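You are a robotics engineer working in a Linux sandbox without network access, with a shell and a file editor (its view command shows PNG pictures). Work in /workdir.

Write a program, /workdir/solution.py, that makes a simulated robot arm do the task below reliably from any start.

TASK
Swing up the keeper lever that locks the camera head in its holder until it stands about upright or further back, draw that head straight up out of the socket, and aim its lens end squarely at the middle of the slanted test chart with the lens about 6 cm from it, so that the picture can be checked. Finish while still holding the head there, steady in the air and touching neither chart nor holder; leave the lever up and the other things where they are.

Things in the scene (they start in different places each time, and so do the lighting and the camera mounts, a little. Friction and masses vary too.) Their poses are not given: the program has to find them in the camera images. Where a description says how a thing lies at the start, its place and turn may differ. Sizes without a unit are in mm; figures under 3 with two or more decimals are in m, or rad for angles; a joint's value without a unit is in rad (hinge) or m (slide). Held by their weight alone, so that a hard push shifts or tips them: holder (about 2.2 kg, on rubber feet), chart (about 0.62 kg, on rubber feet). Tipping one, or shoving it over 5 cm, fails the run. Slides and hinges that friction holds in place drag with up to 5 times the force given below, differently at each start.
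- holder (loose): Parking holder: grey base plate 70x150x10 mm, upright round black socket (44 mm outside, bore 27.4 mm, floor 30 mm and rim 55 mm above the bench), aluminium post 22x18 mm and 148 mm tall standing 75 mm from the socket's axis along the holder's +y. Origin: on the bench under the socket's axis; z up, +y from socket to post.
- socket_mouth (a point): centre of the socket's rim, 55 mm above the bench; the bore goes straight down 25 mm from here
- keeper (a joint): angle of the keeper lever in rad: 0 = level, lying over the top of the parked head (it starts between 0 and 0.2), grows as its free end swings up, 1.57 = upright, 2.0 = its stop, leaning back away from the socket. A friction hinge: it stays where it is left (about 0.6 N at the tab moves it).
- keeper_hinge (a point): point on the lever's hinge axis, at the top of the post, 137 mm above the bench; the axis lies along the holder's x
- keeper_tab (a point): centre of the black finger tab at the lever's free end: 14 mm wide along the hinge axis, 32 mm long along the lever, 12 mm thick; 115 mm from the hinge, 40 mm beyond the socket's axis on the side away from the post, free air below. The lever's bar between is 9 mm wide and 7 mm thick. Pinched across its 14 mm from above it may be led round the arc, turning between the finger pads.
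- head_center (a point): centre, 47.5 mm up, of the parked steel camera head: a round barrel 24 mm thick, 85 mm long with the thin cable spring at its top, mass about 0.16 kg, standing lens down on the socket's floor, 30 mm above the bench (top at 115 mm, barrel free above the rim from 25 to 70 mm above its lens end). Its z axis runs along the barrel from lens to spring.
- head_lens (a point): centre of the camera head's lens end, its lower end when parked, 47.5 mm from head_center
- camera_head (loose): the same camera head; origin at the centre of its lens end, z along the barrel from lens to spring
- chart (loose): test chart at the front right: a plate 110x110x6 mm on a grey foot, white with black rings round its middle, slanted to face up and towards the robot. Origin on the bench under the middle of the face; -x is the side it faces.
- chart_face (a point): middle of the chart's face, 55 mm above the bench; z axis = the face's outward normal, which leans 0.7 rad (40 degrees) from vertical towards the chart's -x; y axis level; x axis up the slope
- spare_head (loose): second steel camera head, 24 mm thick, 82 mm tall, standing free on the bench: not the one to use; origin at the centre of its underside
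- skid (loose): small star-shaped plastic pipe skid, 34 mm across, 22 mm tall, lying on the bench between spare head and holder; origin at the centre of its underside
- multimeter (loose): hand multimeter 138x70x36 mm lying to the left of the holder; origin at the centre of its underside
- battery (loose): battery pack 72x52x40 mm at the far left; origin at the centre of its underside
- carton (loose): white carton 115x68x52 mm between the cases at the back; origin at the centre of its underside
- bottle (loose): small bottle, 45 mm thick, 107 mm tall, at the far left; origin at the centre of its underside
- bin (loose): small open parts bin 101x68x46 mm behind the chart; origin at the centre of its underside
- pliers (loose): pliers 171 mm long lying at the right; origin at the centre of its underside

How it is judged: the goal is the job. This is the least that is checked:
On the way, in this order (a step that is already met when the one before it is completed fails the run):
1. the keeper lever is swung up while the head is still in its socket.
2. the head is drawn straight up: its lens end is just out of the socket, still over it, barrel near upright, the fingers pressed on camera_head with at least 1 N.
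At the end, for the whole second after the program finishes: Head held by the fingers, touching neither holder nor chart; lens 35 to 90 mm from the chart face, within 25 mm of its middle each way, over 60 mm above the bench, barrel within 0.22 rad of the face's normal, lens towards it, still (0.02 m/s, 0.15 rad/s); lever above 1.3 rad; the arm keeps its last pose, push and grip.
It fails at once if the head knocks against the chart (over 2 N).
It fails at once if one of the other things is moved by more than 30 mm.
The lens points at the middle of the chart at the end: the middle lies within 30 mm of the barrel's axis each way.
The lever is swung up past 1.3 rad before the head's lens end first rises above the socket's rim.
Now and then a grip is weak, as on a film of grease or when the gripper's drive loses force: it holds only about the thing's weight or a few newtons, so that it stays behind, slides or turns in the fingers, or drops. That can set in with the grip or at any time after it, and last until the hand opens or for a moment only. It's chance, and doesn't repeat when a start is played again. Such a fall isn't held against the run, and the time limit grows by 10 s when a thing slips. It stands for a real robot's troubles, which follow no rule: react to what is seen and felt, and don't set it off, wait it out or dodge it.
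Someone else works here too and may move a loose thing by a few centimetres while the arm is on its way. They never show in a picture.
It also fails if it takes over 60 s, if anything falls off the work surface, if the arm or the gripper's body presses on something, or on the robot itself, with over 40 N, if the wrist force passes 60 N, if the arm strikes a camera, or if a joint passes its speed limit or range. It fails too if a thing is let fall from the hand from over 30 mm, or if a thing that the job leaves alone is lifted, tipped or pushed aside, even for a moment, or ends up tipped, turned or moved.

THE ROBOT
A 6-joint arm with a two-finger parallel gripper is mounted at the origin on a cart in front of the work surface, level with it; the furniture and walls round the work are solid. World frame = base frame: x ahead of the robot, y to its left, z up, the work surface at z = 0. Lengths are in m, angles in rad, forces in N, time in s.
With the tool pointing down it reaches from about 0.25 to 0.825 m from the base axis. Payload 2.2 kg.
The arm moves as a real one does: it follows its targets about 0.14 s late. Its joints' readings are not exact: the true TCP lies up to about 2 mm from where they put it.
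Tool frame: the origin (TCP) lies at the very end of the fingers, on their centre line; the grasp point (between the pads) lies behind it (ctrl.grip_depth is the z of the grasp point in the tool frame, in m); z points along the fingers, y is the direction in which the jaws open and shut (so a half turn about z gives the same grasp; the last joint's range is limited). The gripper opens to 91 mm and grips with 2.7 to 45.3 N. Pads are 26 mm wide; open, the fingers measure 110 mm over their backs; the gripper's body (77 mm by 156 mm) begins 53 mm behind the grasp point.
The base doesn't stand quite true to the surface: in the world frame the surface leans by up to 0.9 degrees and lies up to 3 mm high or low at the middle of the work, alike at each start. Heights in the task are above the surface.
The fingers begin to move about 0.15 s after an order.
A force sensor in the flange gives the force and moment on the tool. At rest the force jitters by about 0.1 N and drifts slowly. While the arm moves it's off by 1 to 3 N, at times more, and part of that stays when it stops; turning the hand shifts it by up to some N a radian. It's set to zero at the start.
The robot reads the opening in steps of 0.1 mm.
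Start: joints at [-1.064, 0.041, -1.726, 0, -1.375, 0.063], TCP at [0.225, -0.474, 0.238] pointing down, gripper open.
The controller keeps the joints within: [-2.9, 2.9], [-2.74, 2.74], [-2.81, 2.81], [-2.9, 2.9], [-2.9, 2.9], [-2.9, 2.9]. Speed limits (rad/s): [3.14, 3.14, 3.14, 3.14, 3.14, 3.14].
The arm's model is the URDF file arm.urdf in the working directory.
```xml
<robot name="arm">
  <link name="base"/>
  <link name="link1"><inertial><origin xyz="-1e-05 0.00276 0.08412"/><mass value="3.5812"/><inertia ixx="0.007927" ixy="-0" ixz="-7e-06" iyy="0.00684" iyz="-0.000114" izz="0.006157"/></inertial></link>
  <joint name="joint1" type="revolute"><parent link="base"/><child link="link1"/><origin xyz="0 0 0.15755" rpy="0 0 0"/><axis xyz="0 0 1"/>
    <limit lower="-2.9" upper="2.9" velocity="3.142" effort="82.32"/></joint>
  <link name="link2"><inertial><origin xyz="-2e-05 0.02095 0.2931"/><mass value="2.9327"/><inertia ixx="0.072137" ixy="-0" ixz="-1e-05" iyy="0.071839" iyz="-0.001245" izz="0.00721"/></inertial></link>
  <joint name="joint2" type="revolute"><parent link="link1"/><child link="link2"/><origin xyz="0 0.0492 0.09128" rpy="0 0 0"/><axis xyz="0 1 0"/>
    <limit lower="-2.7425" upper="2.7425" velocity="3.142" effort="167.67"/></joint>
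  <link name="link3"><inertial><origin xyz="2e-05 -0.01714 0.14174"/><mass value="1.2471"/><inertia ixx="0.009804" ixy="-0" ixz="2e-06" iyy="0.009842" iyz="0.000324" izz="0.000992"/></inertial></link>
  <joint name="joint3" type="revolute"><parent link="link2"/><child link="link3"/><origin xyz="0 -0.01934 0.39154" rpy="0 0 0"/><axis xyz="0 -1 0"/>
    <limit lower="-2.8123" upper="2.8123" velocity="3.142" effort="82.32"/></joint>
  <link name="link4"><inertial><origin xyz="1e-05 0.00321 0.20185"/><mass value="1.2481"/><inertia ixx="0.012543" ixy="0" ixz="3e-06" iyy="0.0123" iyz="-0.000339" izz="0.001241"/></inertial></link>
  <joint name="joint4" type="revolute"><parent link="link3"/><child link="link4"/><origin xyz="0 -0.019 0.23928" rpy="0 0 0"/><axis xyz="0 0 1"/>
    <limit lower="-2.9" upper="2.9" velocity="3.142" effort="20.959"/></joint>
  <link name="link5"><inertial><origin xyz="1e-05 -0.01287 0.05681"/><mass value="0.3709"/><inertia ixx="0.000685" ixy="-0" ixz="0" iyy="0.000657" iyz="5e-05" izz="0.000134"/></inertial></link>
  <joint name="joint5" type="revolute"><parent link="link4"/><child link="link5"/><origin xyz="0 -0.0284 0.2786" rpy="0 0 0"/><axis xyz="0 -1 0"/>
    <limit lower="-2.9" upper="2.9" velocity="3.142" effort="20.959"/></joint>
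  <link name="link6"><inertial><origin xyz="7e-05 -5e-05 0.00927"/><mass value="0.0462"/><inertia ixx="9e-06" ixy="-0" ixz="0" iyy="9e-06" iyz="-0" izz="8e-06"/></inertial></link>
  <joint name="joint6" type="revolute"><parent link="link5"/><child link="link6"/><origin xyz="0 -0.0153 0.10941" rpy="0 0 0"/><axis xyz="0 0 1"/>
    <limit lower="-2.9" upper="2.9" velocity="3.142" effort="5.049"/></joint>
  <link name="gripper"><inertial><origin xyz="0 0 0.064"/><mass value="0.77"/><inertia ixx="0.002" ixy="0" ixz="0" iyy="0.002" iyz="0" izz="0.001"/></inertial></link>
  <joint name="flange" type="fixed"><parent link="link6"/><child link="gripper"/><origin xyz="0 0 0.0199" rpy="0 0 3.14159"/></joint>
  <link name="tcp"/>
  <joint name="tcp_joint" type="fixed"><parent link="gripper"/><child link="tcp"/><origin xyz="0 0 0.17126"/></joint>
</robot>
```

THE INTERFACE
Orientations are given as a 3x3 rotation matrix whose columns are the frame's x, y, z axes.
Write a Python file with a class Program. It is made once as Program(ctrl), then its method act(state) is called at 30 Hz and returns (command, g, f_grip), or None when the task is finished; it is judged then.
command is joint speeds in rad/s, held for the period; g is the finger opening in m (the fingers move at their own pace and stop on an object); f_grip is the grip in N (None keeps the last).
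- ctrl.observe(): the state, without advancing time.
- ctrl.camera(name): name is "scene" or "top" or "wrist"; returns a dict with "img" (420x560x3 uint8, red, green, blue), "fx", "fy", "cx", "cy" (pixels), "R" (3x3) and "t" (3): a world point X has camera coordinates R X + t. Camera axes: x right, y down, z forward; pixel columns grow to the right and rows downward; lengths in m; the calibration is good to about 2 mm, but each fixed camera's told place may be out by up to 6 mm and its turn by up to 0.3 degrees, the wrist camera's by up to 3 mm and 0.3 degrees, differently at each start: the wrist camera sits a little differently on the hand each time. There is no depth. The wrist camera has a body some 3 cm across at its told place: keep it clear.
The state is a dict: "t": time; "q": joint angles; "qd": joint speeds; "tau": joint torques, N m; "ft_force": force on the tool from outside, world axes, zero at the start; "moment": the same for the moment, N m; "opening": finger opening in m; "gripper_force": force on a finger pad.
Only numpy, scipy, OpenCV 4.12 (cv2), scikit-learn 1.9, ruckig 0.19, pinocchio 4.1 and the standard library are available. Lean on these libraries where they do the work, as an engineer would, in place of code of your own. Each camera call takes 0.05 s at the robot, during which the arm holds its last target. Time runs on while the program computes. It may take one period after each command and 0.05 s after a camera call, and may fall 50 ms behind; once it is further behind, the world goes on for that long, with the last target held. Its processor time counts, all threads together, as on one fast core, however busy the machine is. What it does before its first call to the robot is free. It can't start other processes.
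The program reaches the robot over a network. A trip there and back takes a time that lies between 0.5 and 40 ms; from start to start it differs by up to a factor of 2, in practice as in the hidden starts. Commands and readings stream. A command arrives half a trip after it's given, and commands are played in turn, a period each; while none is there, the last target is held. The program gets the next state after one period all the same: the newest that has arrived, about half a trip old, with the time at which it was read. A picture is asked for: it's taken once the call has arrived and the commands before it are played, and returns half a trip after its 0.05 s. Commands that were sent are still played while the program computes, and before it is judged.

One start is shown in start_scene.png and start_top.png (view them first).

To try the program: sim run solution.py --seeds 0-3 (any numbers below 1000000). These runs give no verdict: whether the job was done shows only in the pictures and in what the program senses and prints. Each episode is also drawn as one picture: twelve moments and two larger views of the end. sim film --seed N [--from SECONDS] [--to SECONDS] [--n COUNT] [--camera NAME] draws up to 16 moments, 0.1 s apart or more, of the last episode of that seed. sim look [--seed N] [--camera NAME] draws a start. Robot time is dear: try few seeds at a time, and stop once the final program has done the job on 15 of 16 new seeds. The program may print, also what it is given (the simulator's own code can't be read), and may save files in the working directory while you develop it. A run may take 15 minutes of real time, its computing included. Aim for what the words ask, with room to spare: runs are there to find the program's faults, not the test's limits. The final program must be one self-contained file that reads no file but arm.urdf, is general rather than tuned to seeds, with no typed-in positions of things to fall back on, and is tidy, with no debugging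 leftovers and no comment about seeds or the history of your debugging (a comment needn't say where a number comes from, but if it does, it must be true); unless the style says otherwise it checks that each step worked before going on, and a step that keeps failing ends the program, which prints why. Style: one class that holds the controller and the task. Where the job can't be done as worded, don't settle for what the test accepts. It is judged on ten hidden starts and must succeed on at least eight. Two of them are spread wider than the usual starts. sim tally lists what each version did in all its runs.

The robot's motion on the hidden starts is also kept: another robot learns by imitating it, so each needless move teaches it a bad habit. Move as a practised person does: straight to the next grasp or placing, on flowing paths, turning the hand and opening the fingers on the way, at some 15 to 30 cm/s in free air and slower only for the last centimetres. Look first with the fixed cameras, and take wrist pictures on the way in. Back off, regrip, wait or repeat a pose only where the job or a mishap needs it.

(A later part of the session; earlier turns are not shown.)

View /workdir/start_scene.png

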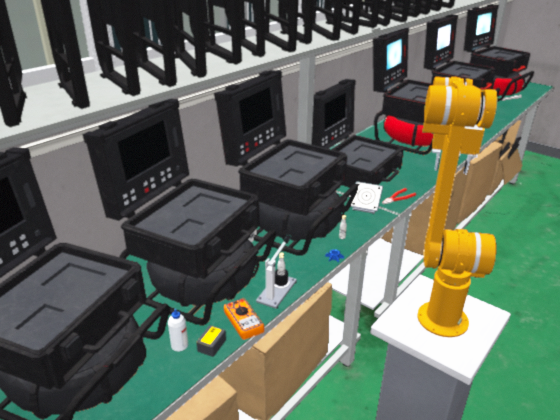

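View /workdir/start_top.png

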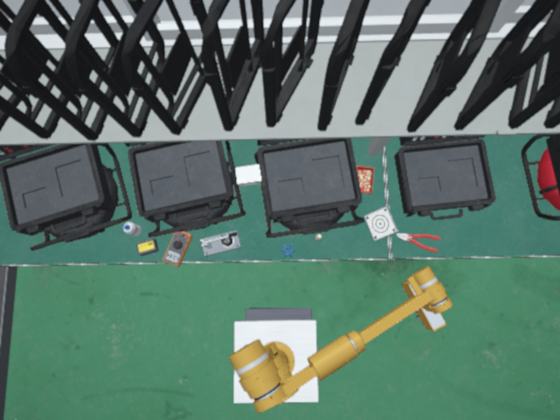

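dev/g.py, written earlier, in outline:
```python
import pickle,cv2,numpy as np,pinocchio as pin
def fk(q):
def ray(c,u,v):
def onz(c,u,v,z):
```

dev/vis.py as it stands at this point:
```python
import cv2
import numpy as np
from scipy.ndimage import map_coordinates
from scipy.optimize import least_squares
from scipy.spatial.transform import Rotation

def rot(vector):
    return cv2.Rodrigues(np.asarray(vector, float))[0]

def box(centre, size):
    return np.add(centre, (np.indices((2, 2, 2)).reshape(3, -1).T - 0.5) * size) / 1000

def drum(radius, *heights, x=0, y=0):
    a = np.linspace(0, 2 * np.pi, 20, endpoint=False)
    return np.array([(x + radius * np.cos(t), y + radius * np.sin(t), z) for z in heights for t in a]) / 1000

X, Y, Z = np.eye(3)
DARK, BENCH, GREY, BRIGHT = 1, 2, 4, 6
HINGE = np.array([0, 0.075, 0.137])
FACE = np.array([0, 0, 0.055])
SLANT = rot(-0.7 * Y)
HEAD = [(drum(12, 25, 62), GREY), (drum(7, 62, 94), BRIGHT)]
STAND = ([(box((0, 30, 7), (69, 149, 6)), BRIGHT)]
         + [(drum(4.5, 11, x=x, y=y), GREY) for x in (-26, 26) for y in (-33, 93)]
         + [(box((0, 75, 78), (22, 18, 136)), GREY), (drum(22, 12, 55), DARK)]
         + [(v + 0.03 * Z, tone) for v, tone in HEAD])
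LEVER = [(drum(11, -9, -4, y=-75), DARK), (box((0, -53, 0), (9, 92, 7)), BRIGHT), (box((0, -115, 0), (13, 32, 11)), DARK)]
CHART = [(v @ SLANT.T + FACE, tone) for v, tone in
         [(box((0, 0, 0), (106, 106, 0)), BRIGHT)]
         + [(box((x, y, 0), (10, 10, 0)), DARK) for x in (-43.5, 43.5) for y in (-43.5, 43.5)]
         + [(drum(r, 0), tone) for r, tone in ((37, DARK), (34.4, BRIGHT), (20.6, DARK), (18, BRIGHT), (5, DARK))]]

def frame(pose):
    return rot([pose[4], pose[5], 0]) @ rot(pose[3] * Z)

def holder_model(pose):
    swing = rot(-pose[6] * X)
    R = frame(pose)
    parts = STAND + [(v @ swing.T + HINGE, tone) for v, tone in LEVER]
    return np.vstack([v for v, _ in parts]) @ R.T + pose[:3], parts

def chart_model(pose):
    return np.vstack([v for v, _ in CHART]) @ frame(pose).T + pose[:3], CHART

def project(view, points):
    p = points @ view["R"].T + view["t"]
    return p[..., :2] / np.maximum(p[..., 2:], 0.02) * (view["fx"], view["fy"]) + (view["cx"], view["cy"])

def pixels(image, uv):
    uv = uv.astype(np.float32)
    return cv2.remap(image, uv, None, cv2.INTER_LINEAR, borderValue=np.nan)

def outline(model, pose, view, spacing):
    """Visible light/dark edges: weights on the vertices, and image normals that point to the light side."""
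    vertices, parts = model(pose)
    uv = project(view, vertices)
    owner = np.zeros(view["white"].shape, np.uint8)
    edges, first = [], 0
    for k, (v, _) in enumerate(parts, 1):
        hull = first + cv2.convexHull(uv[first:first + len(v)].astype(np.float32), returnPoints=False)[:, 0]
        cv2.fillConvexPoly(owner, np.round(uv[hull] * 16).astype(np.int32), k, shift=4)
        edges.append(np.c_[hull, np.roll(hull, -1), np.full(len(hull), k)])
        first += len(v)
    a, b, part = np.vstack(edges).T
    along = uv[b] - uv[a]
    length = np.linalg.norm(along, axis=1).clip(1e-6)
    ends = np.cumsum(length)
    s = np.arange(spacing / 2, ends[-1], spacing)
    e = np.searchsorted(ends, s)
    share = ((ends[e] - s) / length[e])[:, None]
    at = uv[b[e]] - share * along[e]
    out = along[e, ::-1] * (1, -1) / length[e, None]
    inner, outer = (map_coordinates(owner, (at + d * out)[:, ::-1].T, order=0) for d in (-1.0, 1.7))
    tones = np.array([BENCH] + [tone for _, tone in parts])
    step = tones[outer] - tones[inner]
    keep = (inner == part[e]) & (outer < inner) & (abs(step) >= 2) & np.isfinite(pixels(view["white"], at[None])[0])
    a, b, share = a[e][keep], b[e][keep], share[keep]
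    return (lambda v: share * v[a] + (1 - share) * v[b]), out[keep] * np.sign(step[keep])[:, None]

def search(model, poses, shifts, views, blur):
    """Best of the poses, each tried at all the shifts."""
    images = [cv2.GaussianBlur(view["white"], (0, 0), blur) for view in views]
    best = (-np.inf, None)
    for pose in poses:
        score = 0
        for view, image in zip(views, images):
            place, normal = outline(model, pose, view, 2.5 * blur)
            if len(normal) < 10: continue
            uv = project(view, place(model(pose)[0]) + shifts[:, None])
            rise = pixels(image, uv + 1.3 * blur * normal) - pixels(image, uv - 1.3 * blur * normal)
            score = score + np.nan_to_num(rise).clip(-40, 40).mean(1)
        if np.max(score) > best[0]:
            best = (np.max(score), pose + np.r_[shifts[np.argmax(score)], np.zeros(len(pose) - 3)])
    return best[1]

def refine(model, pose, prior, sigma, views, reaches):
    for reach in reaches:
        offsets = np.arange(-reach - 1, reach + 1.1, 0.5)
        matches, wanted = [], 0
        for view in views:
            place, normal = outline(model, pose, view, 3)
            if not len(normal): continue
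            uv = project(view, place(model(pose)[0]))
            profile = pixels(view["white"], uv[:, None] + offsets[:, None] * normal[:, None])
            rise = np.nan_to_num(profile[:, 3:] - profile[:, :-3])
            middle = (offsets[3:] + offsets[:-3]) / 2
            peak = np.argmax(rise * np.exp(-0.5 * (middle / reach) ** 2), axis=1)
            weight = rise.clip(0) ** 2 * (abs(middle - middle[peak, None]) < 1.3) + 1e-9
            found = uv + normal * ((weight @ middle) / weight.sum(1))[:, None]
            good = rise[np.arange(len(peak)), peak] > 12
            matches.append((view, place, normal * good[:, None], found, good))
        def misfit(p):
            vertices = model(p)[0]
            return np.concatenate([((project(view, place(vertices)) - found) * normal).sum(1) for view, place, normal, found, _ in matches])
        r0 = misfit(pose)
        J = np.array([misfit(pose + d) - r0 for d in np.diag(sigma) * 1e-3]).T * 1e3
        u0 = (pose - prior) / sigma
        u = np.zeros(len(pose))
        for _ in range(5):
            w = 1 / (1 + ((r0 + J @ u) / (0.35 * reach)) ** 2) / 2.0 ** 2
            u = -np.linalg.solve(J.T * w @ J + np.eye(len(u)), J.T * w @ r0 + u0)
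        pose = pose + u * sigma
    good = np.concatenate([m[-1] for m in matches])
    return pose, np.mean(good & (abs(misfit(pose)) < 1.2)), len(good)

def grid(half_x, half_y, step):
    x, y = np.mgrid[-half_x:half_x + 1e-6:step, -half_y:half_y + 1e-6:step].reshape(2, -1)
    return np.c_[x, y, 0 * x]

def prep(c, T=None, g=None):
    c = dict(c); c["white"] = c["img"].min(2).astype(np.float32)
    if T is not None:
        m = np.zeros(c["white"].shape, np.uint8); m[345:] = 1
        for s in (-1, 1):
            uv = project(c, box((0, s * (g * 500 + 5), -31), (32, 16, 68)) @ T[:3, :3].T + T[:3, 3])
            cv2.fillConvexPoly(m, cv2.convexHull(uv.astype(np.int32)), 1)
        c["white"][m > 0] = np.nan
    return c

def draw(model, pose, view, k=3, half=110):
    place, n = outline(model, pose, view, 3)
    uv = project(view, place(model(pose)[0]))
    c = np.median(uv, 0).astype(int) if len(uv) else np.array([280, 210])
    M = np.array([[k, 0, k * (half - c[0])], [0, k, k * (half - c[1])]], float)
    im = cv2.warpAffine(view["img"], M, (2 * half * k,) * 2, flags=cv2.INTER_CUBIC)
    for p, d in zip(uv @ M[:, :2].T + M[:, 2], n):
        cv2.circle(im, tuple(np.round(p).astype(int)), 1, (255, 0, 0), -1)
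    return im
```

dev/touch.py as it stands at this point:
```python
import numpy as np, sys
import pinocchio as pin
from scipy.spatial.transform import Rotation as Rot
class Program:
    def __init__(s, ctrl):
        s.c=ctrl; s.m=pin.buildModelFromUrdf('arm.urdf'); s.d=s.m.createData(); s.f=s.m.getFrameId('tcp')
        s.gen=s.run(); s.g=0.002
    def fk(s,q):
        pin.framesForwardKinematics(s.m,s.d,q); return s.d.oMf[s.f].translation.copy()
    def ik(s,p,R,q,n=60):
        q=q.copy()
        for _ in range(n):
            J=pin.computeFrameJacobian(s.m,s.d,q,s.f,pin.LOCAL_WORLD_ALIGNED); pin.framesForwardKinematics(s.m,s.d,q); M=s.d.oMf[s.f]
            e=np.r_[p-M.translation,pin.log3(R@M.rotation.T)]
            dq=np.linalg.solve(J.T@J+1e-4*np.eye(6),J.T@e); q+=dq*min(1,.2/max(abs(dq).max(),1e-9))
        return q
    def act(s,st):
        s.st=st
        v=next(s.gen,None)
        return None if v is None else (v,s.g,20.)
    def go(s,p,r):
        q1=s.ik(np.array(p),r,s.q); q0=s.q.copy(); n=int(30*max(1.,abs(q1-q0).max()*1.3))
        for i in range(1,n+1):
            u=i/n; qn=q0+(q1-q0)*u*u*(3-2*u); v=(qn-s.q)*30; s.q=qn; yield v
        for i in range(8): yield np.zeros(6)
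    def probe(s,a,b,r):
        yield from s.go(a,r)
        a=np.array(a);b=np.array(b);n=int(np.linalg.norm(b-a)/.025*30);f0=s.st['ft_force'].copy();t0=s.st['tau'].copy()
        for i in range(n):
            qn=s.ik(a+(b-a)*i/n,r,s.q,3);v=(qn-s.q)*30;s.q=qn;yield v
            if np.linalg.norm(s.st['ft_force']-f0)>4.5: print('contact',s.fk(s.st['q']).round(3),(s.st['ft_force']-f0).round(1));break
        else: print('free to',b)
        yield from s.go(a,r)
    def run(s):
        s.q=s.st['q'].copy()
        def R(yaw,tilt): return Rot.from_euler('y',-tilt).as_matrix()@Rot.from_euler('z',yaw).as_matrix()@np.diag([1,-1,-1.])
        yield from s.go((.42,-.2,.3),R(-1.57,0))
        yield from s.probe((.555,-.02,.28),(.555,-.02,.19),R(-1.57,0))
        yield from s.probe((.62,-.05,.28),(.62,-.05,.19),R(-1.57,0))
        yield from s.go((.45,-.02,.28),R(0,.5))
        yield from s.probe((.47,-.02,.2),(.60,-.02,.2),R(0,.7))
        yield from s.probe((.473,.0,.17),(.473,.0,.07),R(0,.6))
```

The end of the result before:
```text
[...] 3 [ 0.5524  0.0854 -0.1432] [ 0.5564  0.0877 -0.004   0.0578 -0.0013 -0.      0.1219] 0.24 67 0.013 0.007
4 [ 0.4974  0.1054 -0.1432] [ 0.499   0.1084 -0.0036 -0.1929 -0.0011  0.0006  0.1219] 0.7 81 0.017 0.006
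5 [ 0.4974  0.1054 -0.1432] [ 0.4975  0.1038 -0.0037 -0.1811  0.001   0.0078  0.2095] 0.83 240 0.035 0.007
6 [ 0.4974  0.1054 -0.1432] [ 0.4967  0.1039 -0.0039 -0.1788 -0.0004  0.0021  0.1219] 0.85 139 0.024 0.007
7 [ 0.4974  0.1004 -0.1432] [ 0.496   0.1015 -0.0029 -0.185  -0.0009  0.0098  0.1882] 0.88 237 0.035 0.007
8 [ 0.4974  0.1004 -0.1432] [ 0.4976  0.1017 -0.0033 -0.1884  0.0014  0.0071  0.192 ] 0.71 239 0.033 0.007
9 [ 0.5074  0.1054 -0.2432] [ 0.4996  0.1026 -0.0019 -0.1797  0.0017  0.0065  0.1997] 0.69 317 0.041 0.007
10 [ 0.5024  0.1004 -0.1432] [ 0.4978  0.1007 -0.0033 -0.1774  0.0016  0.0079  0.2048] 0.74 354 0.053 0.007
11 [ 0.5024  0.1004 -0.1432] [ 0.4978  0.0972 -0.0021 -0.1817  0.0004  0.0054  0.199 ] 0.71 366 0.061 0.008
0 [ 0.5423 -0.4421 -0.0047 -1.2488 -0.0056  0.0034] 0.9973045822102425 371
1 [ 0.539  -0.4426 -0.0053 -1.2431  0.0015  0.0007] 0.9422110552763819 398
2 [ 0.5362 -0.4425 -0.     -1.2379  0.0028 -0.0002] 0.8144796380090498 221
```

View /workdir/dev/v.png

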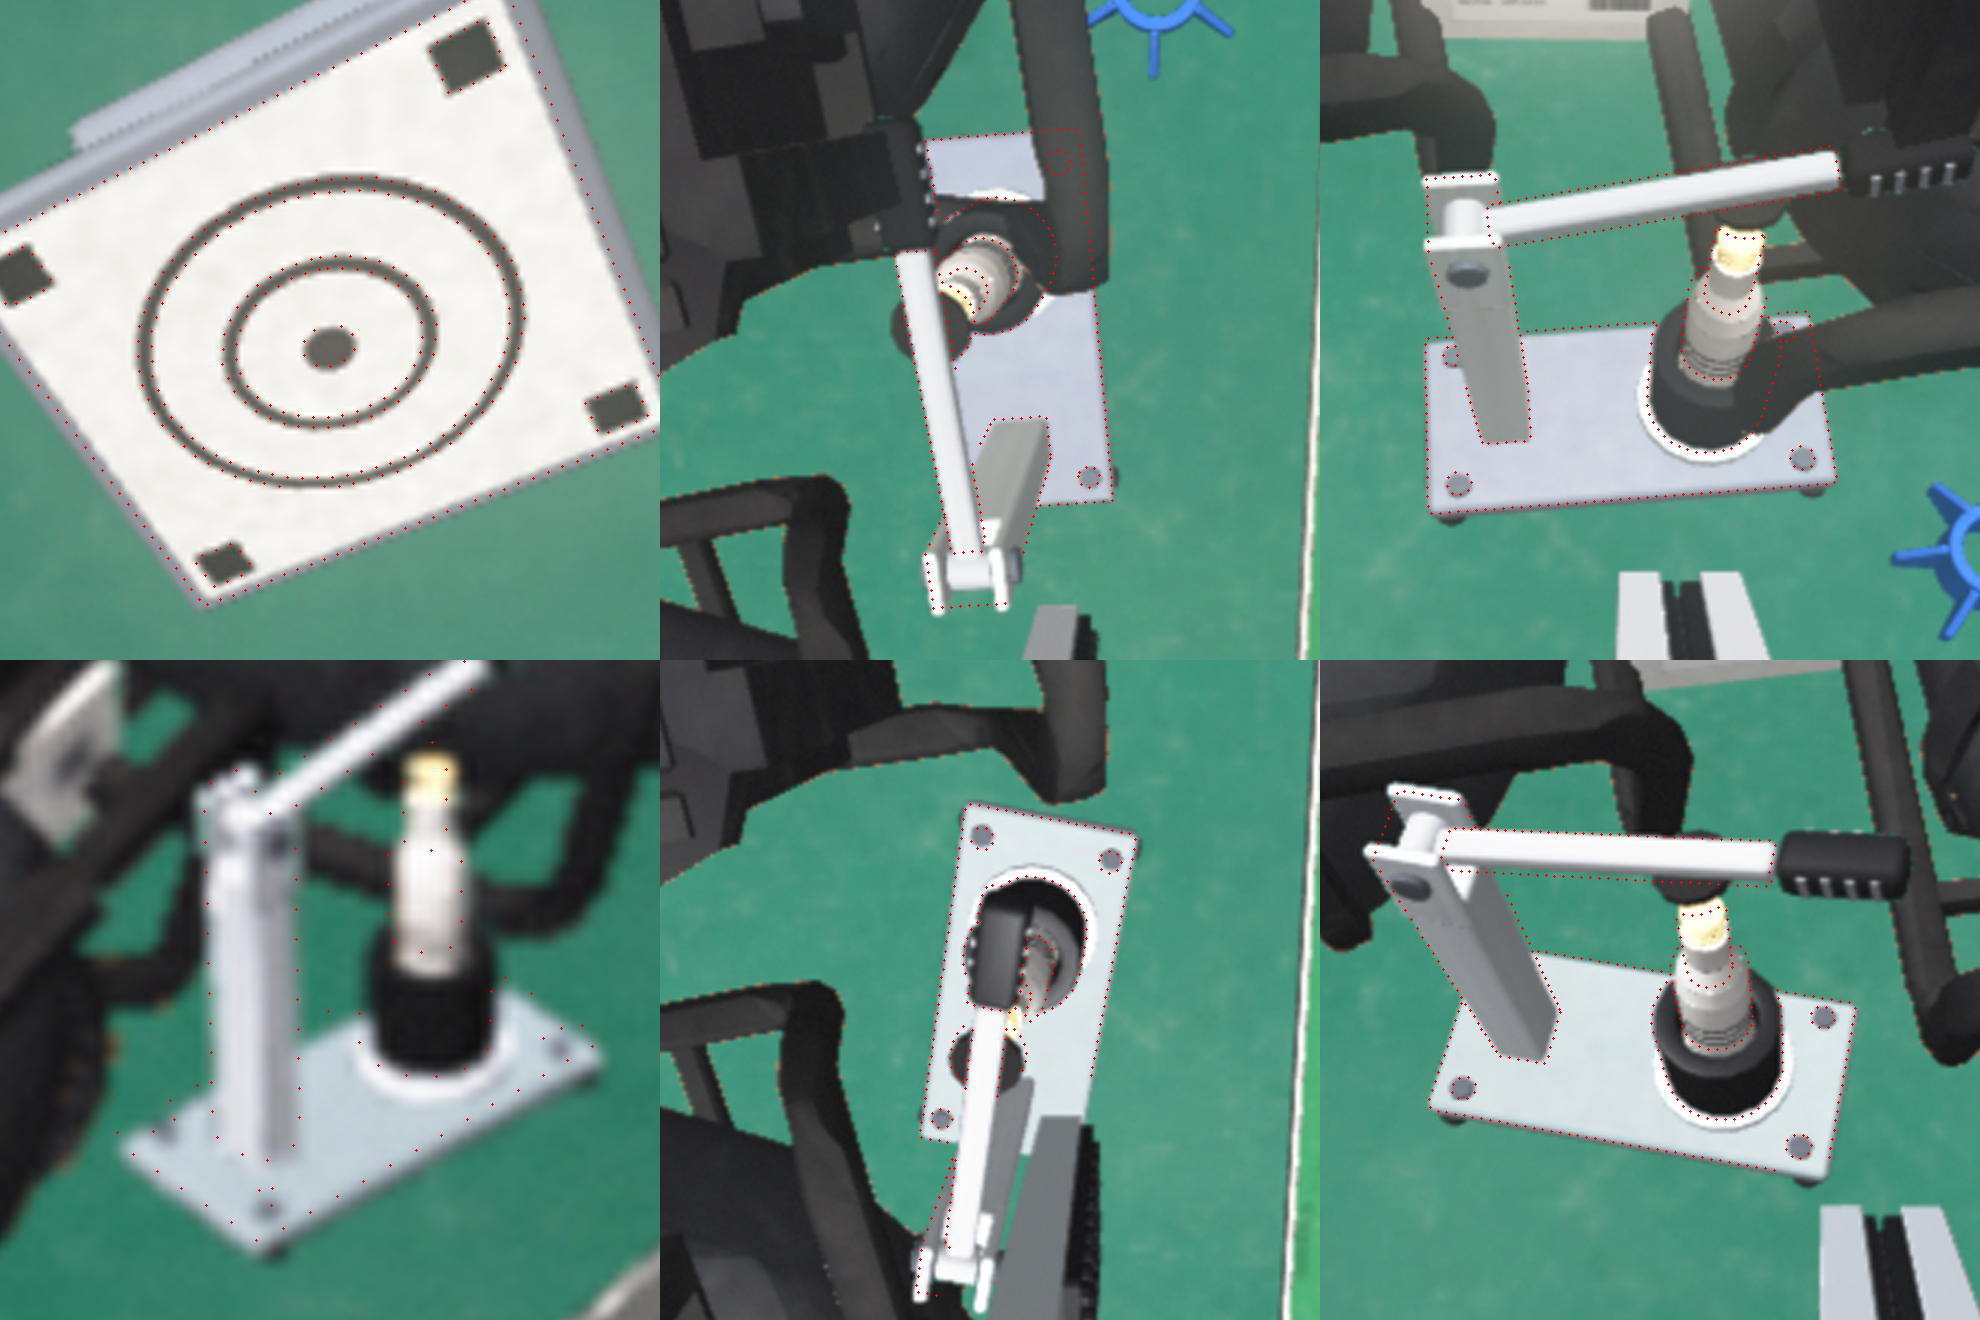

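```bash
cd /workdir; cat > dev/t3.py <<'E'
from vis import *
from g import fk,m,dt,f as fid
import pickle,pinocchio as pin
np.set_printoptions(precision=3,suppress=True,linewidth=150)
ims=[]
for f in ('s0','s1'):
    D=pickle.load(open(f'dev/{f}.pkl','rb'));row=[]
    for i in (1,3,5,6,7,9):
        w=D['w'][i];v=prep(w[0]);T=fk(w[1]['q']);g=w[1]['opening']
        y,z=np.meshgrid(np.arange(-.06,.06,.0002),np.arange(.005,-.06,-.0002))
        P=np.stack([0*y+.013,y,z],-1)@T[:3,:3].T+T[:3,3]
        im=pixels(v['img'],project(v,P))
        if i in(1,5,7):row.append(im)
        pr=pixels(v['white'],project(v,P))[75:175].mean(0);ys=y[0]
        r=np.gradient(pr);o=[]
        for s in(-1,1):
            k=np.argmax(s*r*(abs(s*ys-g/2-.003)<.006));o.append(s*ys[k]-g/2)
        print(f,i,g,np.array(o)*1000,(o[1]-o[0])*500)
    ims.append(np.hstack(row))
cv2.imwrite('dev/v.png',np.vstack(ims)[...,::-1])
def ik(p,R,q):
    q=q.copy()
    for _ in range(100):
        J=pin.computeFrameJacobian(m,dt,q,fid,pin.LOCAL_WORLD_ALIGNED); M=fk(q)
        e=np.r_[p-M[:3,3],pin.log3(R@M[:3,:3].T)]
        dq=np.linalg.solve(J.T@J+1e-4*np.eye(6),J.T@e); q+=dq*min(1,.2/max(abs(dq).max(),1e-9))
    return q
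for x,y in((.44,-.3),(.55,-.45)):
  for yaw in(-1.7,-1.4,-1.1,-.8,-.5):
    F=rot(yaw*Z)@SLANT;n=F[:,2];tx=-F[:,1];R=np.c_[tx,np.cross(-n,tx),-n]
    print(x,y,yaw,ik(np.array([x,y,.055])+.1*n,R,np.array([0,-.3,-2,0,-1.4,1.8])))
E
python3 dev/t3.py
```

View /workdir/dev/v.png

```text
s0 1 0.091016 [3.292 0.092] -1.6000000000003511
s0 3 0.091016 [3.292 0.092] -1.6000000000003511
s0 5 0.060016 [3.792 0.392] -1.7000000000003506
s0 6 0.040176 [3.912 0.712] -1.6000000000003511
s0 7 0.040052000000000004 [3.974 0.774] -1.6000000000003511
s0 9 0.024056 [3.972 0.772] -1.6000000000003511
s1 1 0.091016 [0.492 1.492] 0.4999999999996327
s1 3 0.091016 [0.492 1.492] 0.4999999999996327
s1 5 0.060016 [0.992 1.992] 0.4999999999996362
s1 6 0.040176 [1.312 1.712] 0.19999999999964144
s1 7 0.040052000000000004 [1.374 2.574] 0.599999999999639
s1 9 0.024056 [1.572 2.572] 0.4999999999996396
0.44 -0.3 -1.7 [-0.05   0.093 -2.101 -0.779 -1.154  3.625]
0.44 -0.3 -1.4 [-0.071 -0.104 -2.302 -0.869 -0.96   3.426]
0.44 -0.3 -1.1 [-0.163 -0.308 -2.47  -0.888 -0.733  3.116]
0.44 -0.3 -0.8 [-0.332 -0.473 -2.568 -0.66  -0.493  2.539]
0.44 -0.3 -0.5 [-0.572 -0.503 -2.526  0.114 -0.423  1.412]
0.55 -0.45 -1.7 [-0.29   0.414 -1.712 -0.818 -1.058  3.415]
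0.55 -0.45 -1.4 [-0.339  0.251 -1.926 -0.896 -0.804  3.225]
0.55 -0.45 -1.1 [-0.436  0.118 -2.08  -0.89  -0.537  2.925]
0.55 -0.45 -0.8 [-0.561  0.044 -2.136 -0.515 -0.314  2.248]
0.55 -0.45 -0.5 [-0.726  0.055 -2.05   0.403 -0.377  1.02 ]
```

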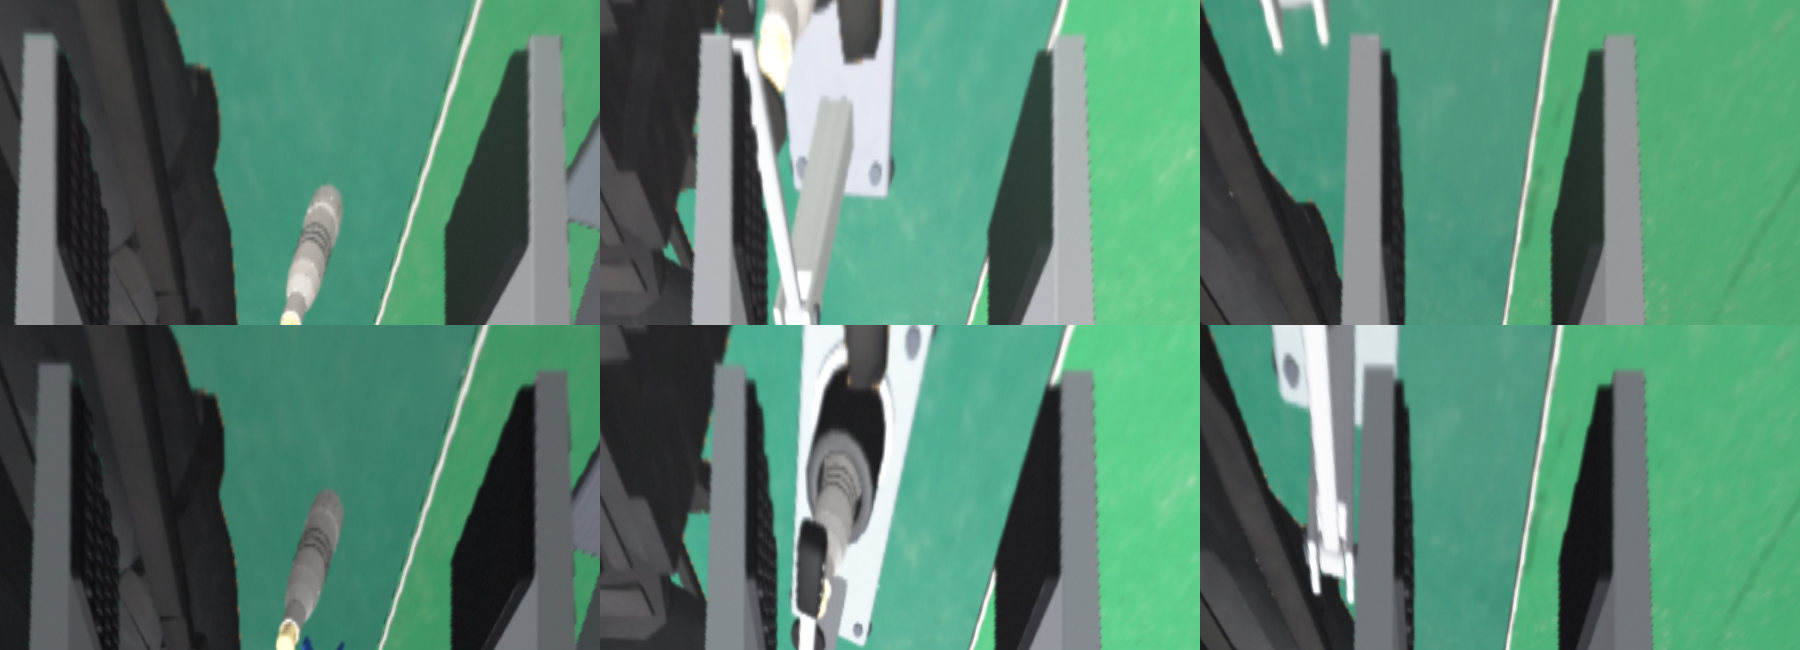

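```bash
cd /workdir; python3 - <<'E'
v=open('dev/vis.py').read()
v=v[:v.index('def prep(')]
v=v.replace('from scipy.optimize import least_squares\nfrom scipy.spatial.transform import Rotation\n','import pinocchio as pin\nimport ruckig\n')
open('solution.py','w').write(v+'''
DT = 1 / 30
SIGMA = np.array([.05, .05, .003, .3, .008, .008, .1])

class Failure(Exception):
    pass

def hand(x_axis, z_axis):
    return np.c_[x_axis, np.cross(z_axis, x_axis), z_axis]

class Program:
    def __init__(self, ctrl):
        self.ctrl = ctrl
        self.arm = pin.buildModelFromUrdf("arm.urdf")
        self.data = self.arm.createData()
        self.tcp = self.arm.getFrameId("tcp")
        self.moves = []
        self.opening, self.grip = 0.05, 12.0
        self.mount = 0.0
        self.script = self.task()
        self.q = None

    def act(self, state):
        self.state = state
        if self.q is None:
            self.q = state["q"].copy()
            self.halt()
        try:
            next(self.script)
        except StopIteration:
            return None
        except Failure as failure:
            print("Stopped:", failure)
            return None
        return self.advance(), self.opening, self.grip

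    def fk(self, q):
        pin.framesForwardKinematics(self.arm, self.data, q)
        pose = self.data.oMf[self.tcp]
        return pose.translation.copy(), pose.rotation.copy()

    def ik(self, p, R, steps):
        q = self.q.copy()
        for _ in range(steps):
            at, turned = self.fk(q)
            J = pin.computeFrameJacobian(self.arm, self.data, q, self.tcp, pin.LOCAL_WORLD_ALIGNED)
            dq = np.linalg.solve(J.T @ J + 1e-5 * np.eye(6), J.T @ np.r_[p - at, pin.log3(R @ turned.T)])
            q += dq / max(1, abs(dq).max() / 0.2)
        return q

    def halt(self):
        self.moves = []
        self.origin = self.goal = self.fk(self.q)

    def follow(self, path, turn, length, speed, accel):
        request = ruckig.InputParameter(1)
        request.current_position, request.target_position = [0], [1]
        request.max_velocity, request.max_acceleration, request.max_jerk = ([v / length] for v in (speed, accel, 6 * accel))
        timing = ruckig.Trajectory(1)
        ruckig.Ruckig(1).calculate(request, timing)
        move = dict(path=path, turn=turn, length=length, timing=timing, t=0.0, done=0.0)
        self.moves.append(move)
        self.goal = (self.goal[0] + path(1), rot(turn) @ self.goal[1])
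        return move

    def go(self, p, R=None, speed=0.3, accel=0.7):
        shift = p - self.goal[0]
        turn = np.zeros(3) if R is None else pin.log3(R @ self.goal[1].T)
        return self.follow(lambda s: s * shift, turn, max(np.linalg.norm(shift), 0.2 * np.linalg.norm(turn), 1e-4), speed, accel)

    def advance(self):
        p, R = self.origin
        for move in self.moves:
            move["t"] = min(move["t"] + DT, move["timing"].duration)
            move["done"] = move["timing"].at_time(move["t"])[0][0]
            p, R = p + move["path"](move["done"]), rot(move["turn"] * move["done"]) @ R
        if all(move["t"] == move["timing"].duration for move in self.moves):
            self.moves, self.origin = [], self.goal
        dq = self.ik(p, R, 2).clip(self.arm.lowerPositionLimit + 0.05, self.arm.upperPositionLimit - 0.05) - self.q
        dq /= max(1, abs(dq).max() / (2.4 * DT))
        self.q += dq
        return dq / DT

    def until(self, move, left=0.0):
        while (1 - move["done"]) * move["length"] > left + 1e-6:
            yield

    def pause(self, seconds):
        for _ in range(round(seconds / DT)):
            yield

    def picture(self, name):
        view = dict(self.ctrl.camera(name))
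        view["white"] = view["img"].min(2).astype(np.float32)
        if name == "wrist":
            view["hand"] = p, R = self.fk(self.state["q"])
            view["opening"] = self.state["opening"]
            view["t"] = view["t"] + view["R"] @ R[:, 1] * self.mount
        return view

    def mask_hand(self, view):
        p, R = view["hand"]
        hidden = np.zeros(view["white"].shape, np.uint8)
        hidden[345:] = 1
        for side in (-1, 1):
            finger = box((0, side * (view["opening"] * 500 + 5), -31), (32, 14, 68))
            cv2.fillConvexPoly(hidden, cv2.convexHull(project(view, finger @ R.T + p).astype(np.int32)), 1)
        return dict(view, white=np.where(hidden, np.float32("nan"), view["white"]))

    def calibrate(self):
        view = self.picture("wrist")
        p, R = view["hand"]
        y, z = np.meshgrid(np.arange(-0.06, 0.06, 0.0002), np.arange(-0.03, -0.01, 0.001))
        rise = np.gradient(pixels(view["white"], project(view, np.dstack([0 * y + 0.013, y, z]) @ R.T + p)).mean(0))
        y = y[0]
        self.mount = np.mean([y[np.argmax(side * rise * (abs(side * y - view["opening"] / 2 - 0.002) < 0.005))] for side in (-1, 1)])

    def survey(self):
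        views = [self.picture("top"), self.picture("scene")]
        middle = np.array([0.52, 0, 0])
        shifts = grid(0.14, 0.62, 0.007)
        light = pixels(cv2.blur(views[0]["white"], (11, 11)), project(views[0], middle + shifts)[None])[0]
        shifts = shifts[light > np.median(light) + 20]
        holder = search(holder_model, [np.r_[middle, yaw, 0, 0, 0.1] for yaw in np.arange(-1, 1, 0.14)], shifts, views, 1.0)
        chart = search(chart_model, [np.r_[middle, yaw, 0, 0] for yaw in np.arange(-2.1, 0.2, 0.14)], shifts, views, 1.0)
        self.holder = refine(holder_model, holder, holder, SIGMA, views, (3, 2, 2))[0]
        self.chart = refine(chart_model, chart, chart, SIGMA[:6], views, (3, 2, 2))[0]

    def track(self, model, pose, view):
        view = self.mask_hand(view)
        turned = [pose + np.eye(len(pose))[3] * yaw for yaw in np.arange(-0.3, 0.31, 0.1)]
        guess = search(model, turned, grid(0.06, 0.06, 0.005), [view], 2.5)
        yield
        found, quality, count = refine(model, guess, pose, SIGMA[:len(pose)], [view], (8, 5, 3, 2))
        print(round(self.state["t"], 2), found.round(4), round(quality, 2), count)
        return found if quality > 0.4 and count > 80 else pose

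    def on_holder(self, point):
        return self.holder[:3] + frame(self.holder) @ point

    def over_holder(self):
        R = frame(self.holder)
        return hand(-R[:, 1], -R[:, 2])

    def tab(self, angle):
        return self.on_holder(HINGE + rot(-angle * X) @ (-0.115 * Y) - 0.015 * Z)

    def close(self, force):
        self.opening, self.grip = 0.0, force
        yield from self.pause(0.2)
        for _ in range(45):
            before = self.state["opening"]
            yield
            if before - self.state["opening"] < 0.0002 and before < 0.03:
                break
        return self.state["opening"]

    def task(self):
        np.set_printoptions(suppress=True, linewidth=150)
        self.calibrate()
        self.survey()
        print(self.mount, self.holder.round(4), self.chart.round(4))
        tab = self.tab(self.holder[6])
        height = self.goal[0][2] - tab[2]
        travel = self.go(tab + height * Z, self.over_holder())
        yield from self.until(travel, 0.04)
        down = self.go(tab, speed=0.12, accel=0.5)
        for left in (height - 0.002, 0.04):
            yield from self.until(down, left)
            self.holder = yield from self.track(holder_model, self.holder, self.picture("wrist"))
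            self.go(self.tab(self.holder[6]), self.over_holder())
        yield from self.until(down, 0.001)
        print("tab", (yield from self.close(12.0)))
        a0, a1 = self.holder[6], 1.72
        arc = self.follow(lambda s, t=self.tab: t(a0 + s * (a1 - a0)) - t(a0), np.zeros(3), 0.115 * (a1 - a0), 0.2, 0.6)
        yield from self.until(arc)
        print("tab", self.state["opening"])
        self.opening = 0.05
        while self.state["opening"] < 0.018:
            yield
        self.holder[6] = a1
        grasp = self.on_holder(0.07 * Z)
        height = self.goal[0][2] - grasp[2]
        across = self.go(grasp + height * Z)
        yield from self.until(across, 0.055)
        down = self.go(grasp, speed=0.2, accel=0.5)
        for left in (0.085,):
            yield from self.until(down, left)
            self.holder = yield from self.track(holder_model, self.holder, self.picture("wrist"))
            self.go(self.on_holder(0.07 * Z), self.over_holder())
        yield from self.until(down, 0.001)
        print("head", (yield from self.close(35.0)))
        self.picture("wrist")
        lift = self.go(self.goal[0] - 0.105 * self.goal[1][:, 2], speed=0.15, accel=0.5)
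        yield from self.until(lift, 0.06)
        self.picture("wrist")
        yield from self.until(lift, 0.04)
        F = frame(self.chart) @ SLANT
        R = hand(-F[:, 1], -F[:, 2])
        face = self.chart[:3] + FACE
        twist = max(0, self.ik(face + 0.1 * F[:, 2], R, 30)[5] - 2.55)
        def aim(distance):
            F = frame(self.chart) @ SLANT
            return self.chart[:3] + FACE + (distance + 0.04) * F[:, 2], hand(-F[:, 1], -F[:, 2]) @ rot(-twist * Z)
        carry = self.go(*aim(0.11), speed=0.27, accel=0.5)
        for left in (0.25, 0.1, 0.03):
            yield from self.until(carry, left)
            self.chart = yield from self.track(chart_model, self.chart, self.picture("wrist"))
        last = self.go(*aim(0.06), speed=0.1, accel=0.4)
        yield from self.until(last)
        yield from self.pause(0.3)
        self.chart = yield from self.track(chart_model, self.chart, self.picture("wrist"))
        print("end", self.state["opening"], self.state["q"].round(2))
''')
E
cat > dev/dbg.py <<'E'
import sys,os,pickle,time
sys.path.insert(0,'/workdir')
src=open('/workdir/solution.py').read()
import types; S=types.ModuleType('S'); exec(compile(src,'solution.py','exec'),S.__dict__)
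class Program(S.Program):
    def __init__(s,c):
        super().__init__(c); s.log=[]; s.views=[]
    def picture(s,name,*a,**k):
        v=super().picture(name,*a,**k); s.views.append((name,s.state['t'],v)); return v
    def act(s,st):
        t=time.process_time()
        r=super().act(st); s.log.append((st,s.q.copy(),s.opening,time.process_time()-t))
        if r is None:
            i=0
            while os.path.exists(f'/workdir/dev/r{i}.pkl'): i+=1
            pickle.dump(dict(log=s.log,views=[(n,t,{k:x for k,x in v.items() if k!='white'}) for n,t,v in s.views],holder=s.holder,chart=s.chart),open(f'/workdir/dev/r{i}.pkl','wb')); print('log',i)
        return r
E
cat > dev/show.py <<'E'
import pickle,cv2,numpy as np,sys
D=pickle.load(open(f'dev/r{sys.argv[1]}.pkl','rb'))
im=[cv2.putText(v['img'].copy(),f'{t:.2f}',(5,20),0,.7,(255,255,0),2) for n,t,v in D['views'] if n=='wrist']
im+=[im[0]*0]*(-len(im)%4)
cv2.imwrite('dev/v.png',np.vstack([np.hstack(im[i:i+4]) for i in range(0,len(im),4)])[...,::-1])
E
cat > dev/tr.py <<'E'
from g import *
import sys
D=pickle.load(open(f'dev/r{sys.argv[1]}.pkl','rb'));a,b,k=map(float,sys.argv[2:5]);last=None
for i,(st,q,g,c) in enumerate(D['log']):
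    p=fk(st['q'])[:3,3]
    if last is not None and a<=st['t']<=b and i%k==0: print(f"{st['t']:.2f} {p.round(3)} v={np.linalg.norm(p-last[1])/max(st['t']-last[0],1e-3):.2f} g={g:.3f} o={st['opening']*1000:.1f} gf={st['gripper_force']:.1f} F={st['ft_force'].round(1)} cpu={c:.3f}")
    last=st['t'],p
E
sim run dev/dbg.py --seeds 0-1; python3 dev/show.py 0; python3 dev/tr.py 0 0 20 3
```

View /workdir/dev/v.png

```text
seed 0: stopped at 10.02 s: the program stopped with an error, or used up its computing time (10.02 s, 0.48 s of it while the program computed)
  peaks (forces smoothed over 0.04 s; joint_speed as a share of its limit): {'wrist_N': 11.73, 'joint_speed': 0.37}
  printed:
    Traceback (most recent call last):
      File "/workdir/dev/dbg.py", line 12, in act
        r=super().act(st); s.log.append((st,s.q.copy(),s.opening,time.process_time()-t))
      File "solution.py", line 158, in act
        next(self.script)
        ~~~~^^^^^^^^^^^^^
      File "solution.py", line 337, in task
        self.chart = yield from self.track(chart_model, self.chart, self.picture("wrist"))
                     ^^^^^^^^^^^^^^^^^^^^^^^^^^^^^^^^^^^^^^^^^^^^^^^^^^^^^^^^^^^^^^^^^^^^^
      File "solution.py", line 263, in track
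        found, quality, count = refine(model, guess, pose, SIGMA[:len(pose)], [view], (8, 5, 3, 2))
                                ~~~~~~^^^^^^^^^^^^^^^^^^^^^^^^^^^^^^^^^^^^^^^^^^^^^^^^^^^^^^^^^^^^^
      File "solution.py", line 115, in refine
        r0 = misfit(pose)
      File "solution.py", line 114, in misfit
        return np.concatenate([((project(view, place(vertices)) - found) * normal).sum(1) for view, place, normal, found, _ in matches])
               ~~~~~~~~~~~~~~^^^^^^^^^^^^^^^^^^^^^^^^^^^^^^^^^^^^^^^^^^^^^^^^^^^^^^^^^^^^^^^^^^^^^^^^^^^^^^^^^^^^^^^^^^^^^^^^^^^^^^^^^^^
    ValueError: need at least one array to concatenate
    0.0012999999999996313 [ 0.4493  0.0624 -0.0043 -0.2796 -0.0003  0.0007  0.0901] [ 0.5033 -0.3546 -0.0017 -1.0242  0.0001 -0.    ]
    2.89 [ 0.4524  0.0775 -0.0026 -0.2915 -0.0003  0.0017  0.1087] 0.88 254
    3.58 [ 0.4516  0.076  -0.0005 -0.2936 -0.0012  0.002   0.1055] 0.85 338
    tab 0.013888000000000001
    tab 0.013888000000000001
    7.39 [ 0.4503  0.0737  0.0015 -0.3015  0.004   0.0017  1.72  ] 0.83 343
    head 0.023684
seed 1: stopped at 9.70 s: the program stopped with an error, or used up its computing time (9.7 s, 0.47 s of it while the program computed)
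  peaks (forces smoothed over 0.04 s; joint_speed as a share of its limit): {'wrist_N': 7.33, 'joint_speed': 0.28}
  printed:
    Traceback (most recent call last):
      File "/workdir/dev/dbg.py", line 12, in act
        r=super().act(st); s.log.append((st,s.q.copy(),s.opening,time.process_time()-t))
      File "solution.py", line 158, in act
        next(self.script)
        ~~~~^^^^^^^^^^^^^
      File "solution.py", line 337, in task
        self.chart = yield from self.track(chart_model, self.chart, self.picture("wrist"))
                     ^^^^^^^^^^^^^^^^^^^^^^^^^^^^^^^^^^^^^^^^^^^^^^^^^^^^^^^^^^^^^^^^^^^^^
      File "solution.py", line 263, in track
        found, quality, count = refine(model, guess, pose, SIGMA[:len(pose)], [view], (8, 5, 3, 2))
                                ~~~~~~^^^^^^^^^^^^^^^^^^^^^^^^^^^^^^^^^^^^^^^^^^^^^^^^^^^^^^^^^^^^^
      File "solution.py", line 115, in refine
        r0 = misfit(pose)
      File "solution.py", line 114, in misfit
        return np.concatenate([((project(view, place(vertices)) - found) * normal).sum(1) for view, place, normal, found, _ in matches])
               ~~~~~~~~~~~~~~^^^^^^^^^^^^^^^^^^^^^^^^^^^^^^^^^^^^^^^^^^^^^^^^^^^^^^^^^^^^^^^^^^^^^^^^^^^^^^^^^^^^^^^^^^^^^^^^^^^^^^^^^^^
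    ValueError: need at least one array to concatenate
    -0.0015000000000003517 [0.5097 0.0405 0.0031 0.0807 0.0005 0.0017 0.1521] [ 0.4586 -0.3443  0.0018 -1.1416  0.0003  0.0001]
    2.91 [ 0.5108  0.034   0.0026  0.0772 -0.0021  0.0081  0.1923] 0.53 242
    3.46 [ 0.5028  0.0015  0.0026  0.1741 -0.0023  0.0089  0.1891] 0.08 408
    tab 0.013888000000000001
    tab 0.013888000000000001
    7.24 [ 0.4814  0.0438  0.0025 -0.013  -0.0019  0.009   1.72  ] 0.1 333
    head 0.023684
seed 0 drawn, picture: /workdir/pics/film_7_0.png
seed 1 drawn, picture: /workdir/pics/film_7_1.png
2 run
Traceback (most recent call last):
  File "/workdir/dev/show.py", line 2, in <module>
    D=pickle.load(open(f'dev/r{sys.argv[1]}.pkl','rb'))
                  ~~~~^^^^^^^^^^^^^^^^^^^^^^^^^^^^^^^^
FileNotFoundError: [Errno 2] No such file or directory: 'dev/r0.pkl'
Traceback (most recent call last):
  File "/workdir/dev/tr.py", line 3, in <module>
    D=pickle.load(open(f'dev/r{sys.argv[1]}.pkl','rb'));a,b,k=map(float,sys.argv[2:5]);last=None
                  ~~~~^^^^^^^^^^^^^^^^^^^^^^^^^^^^^^^^
FileNotFoundError: [Errno 2] No such file or directory: 'dev/r0.pkl'
```

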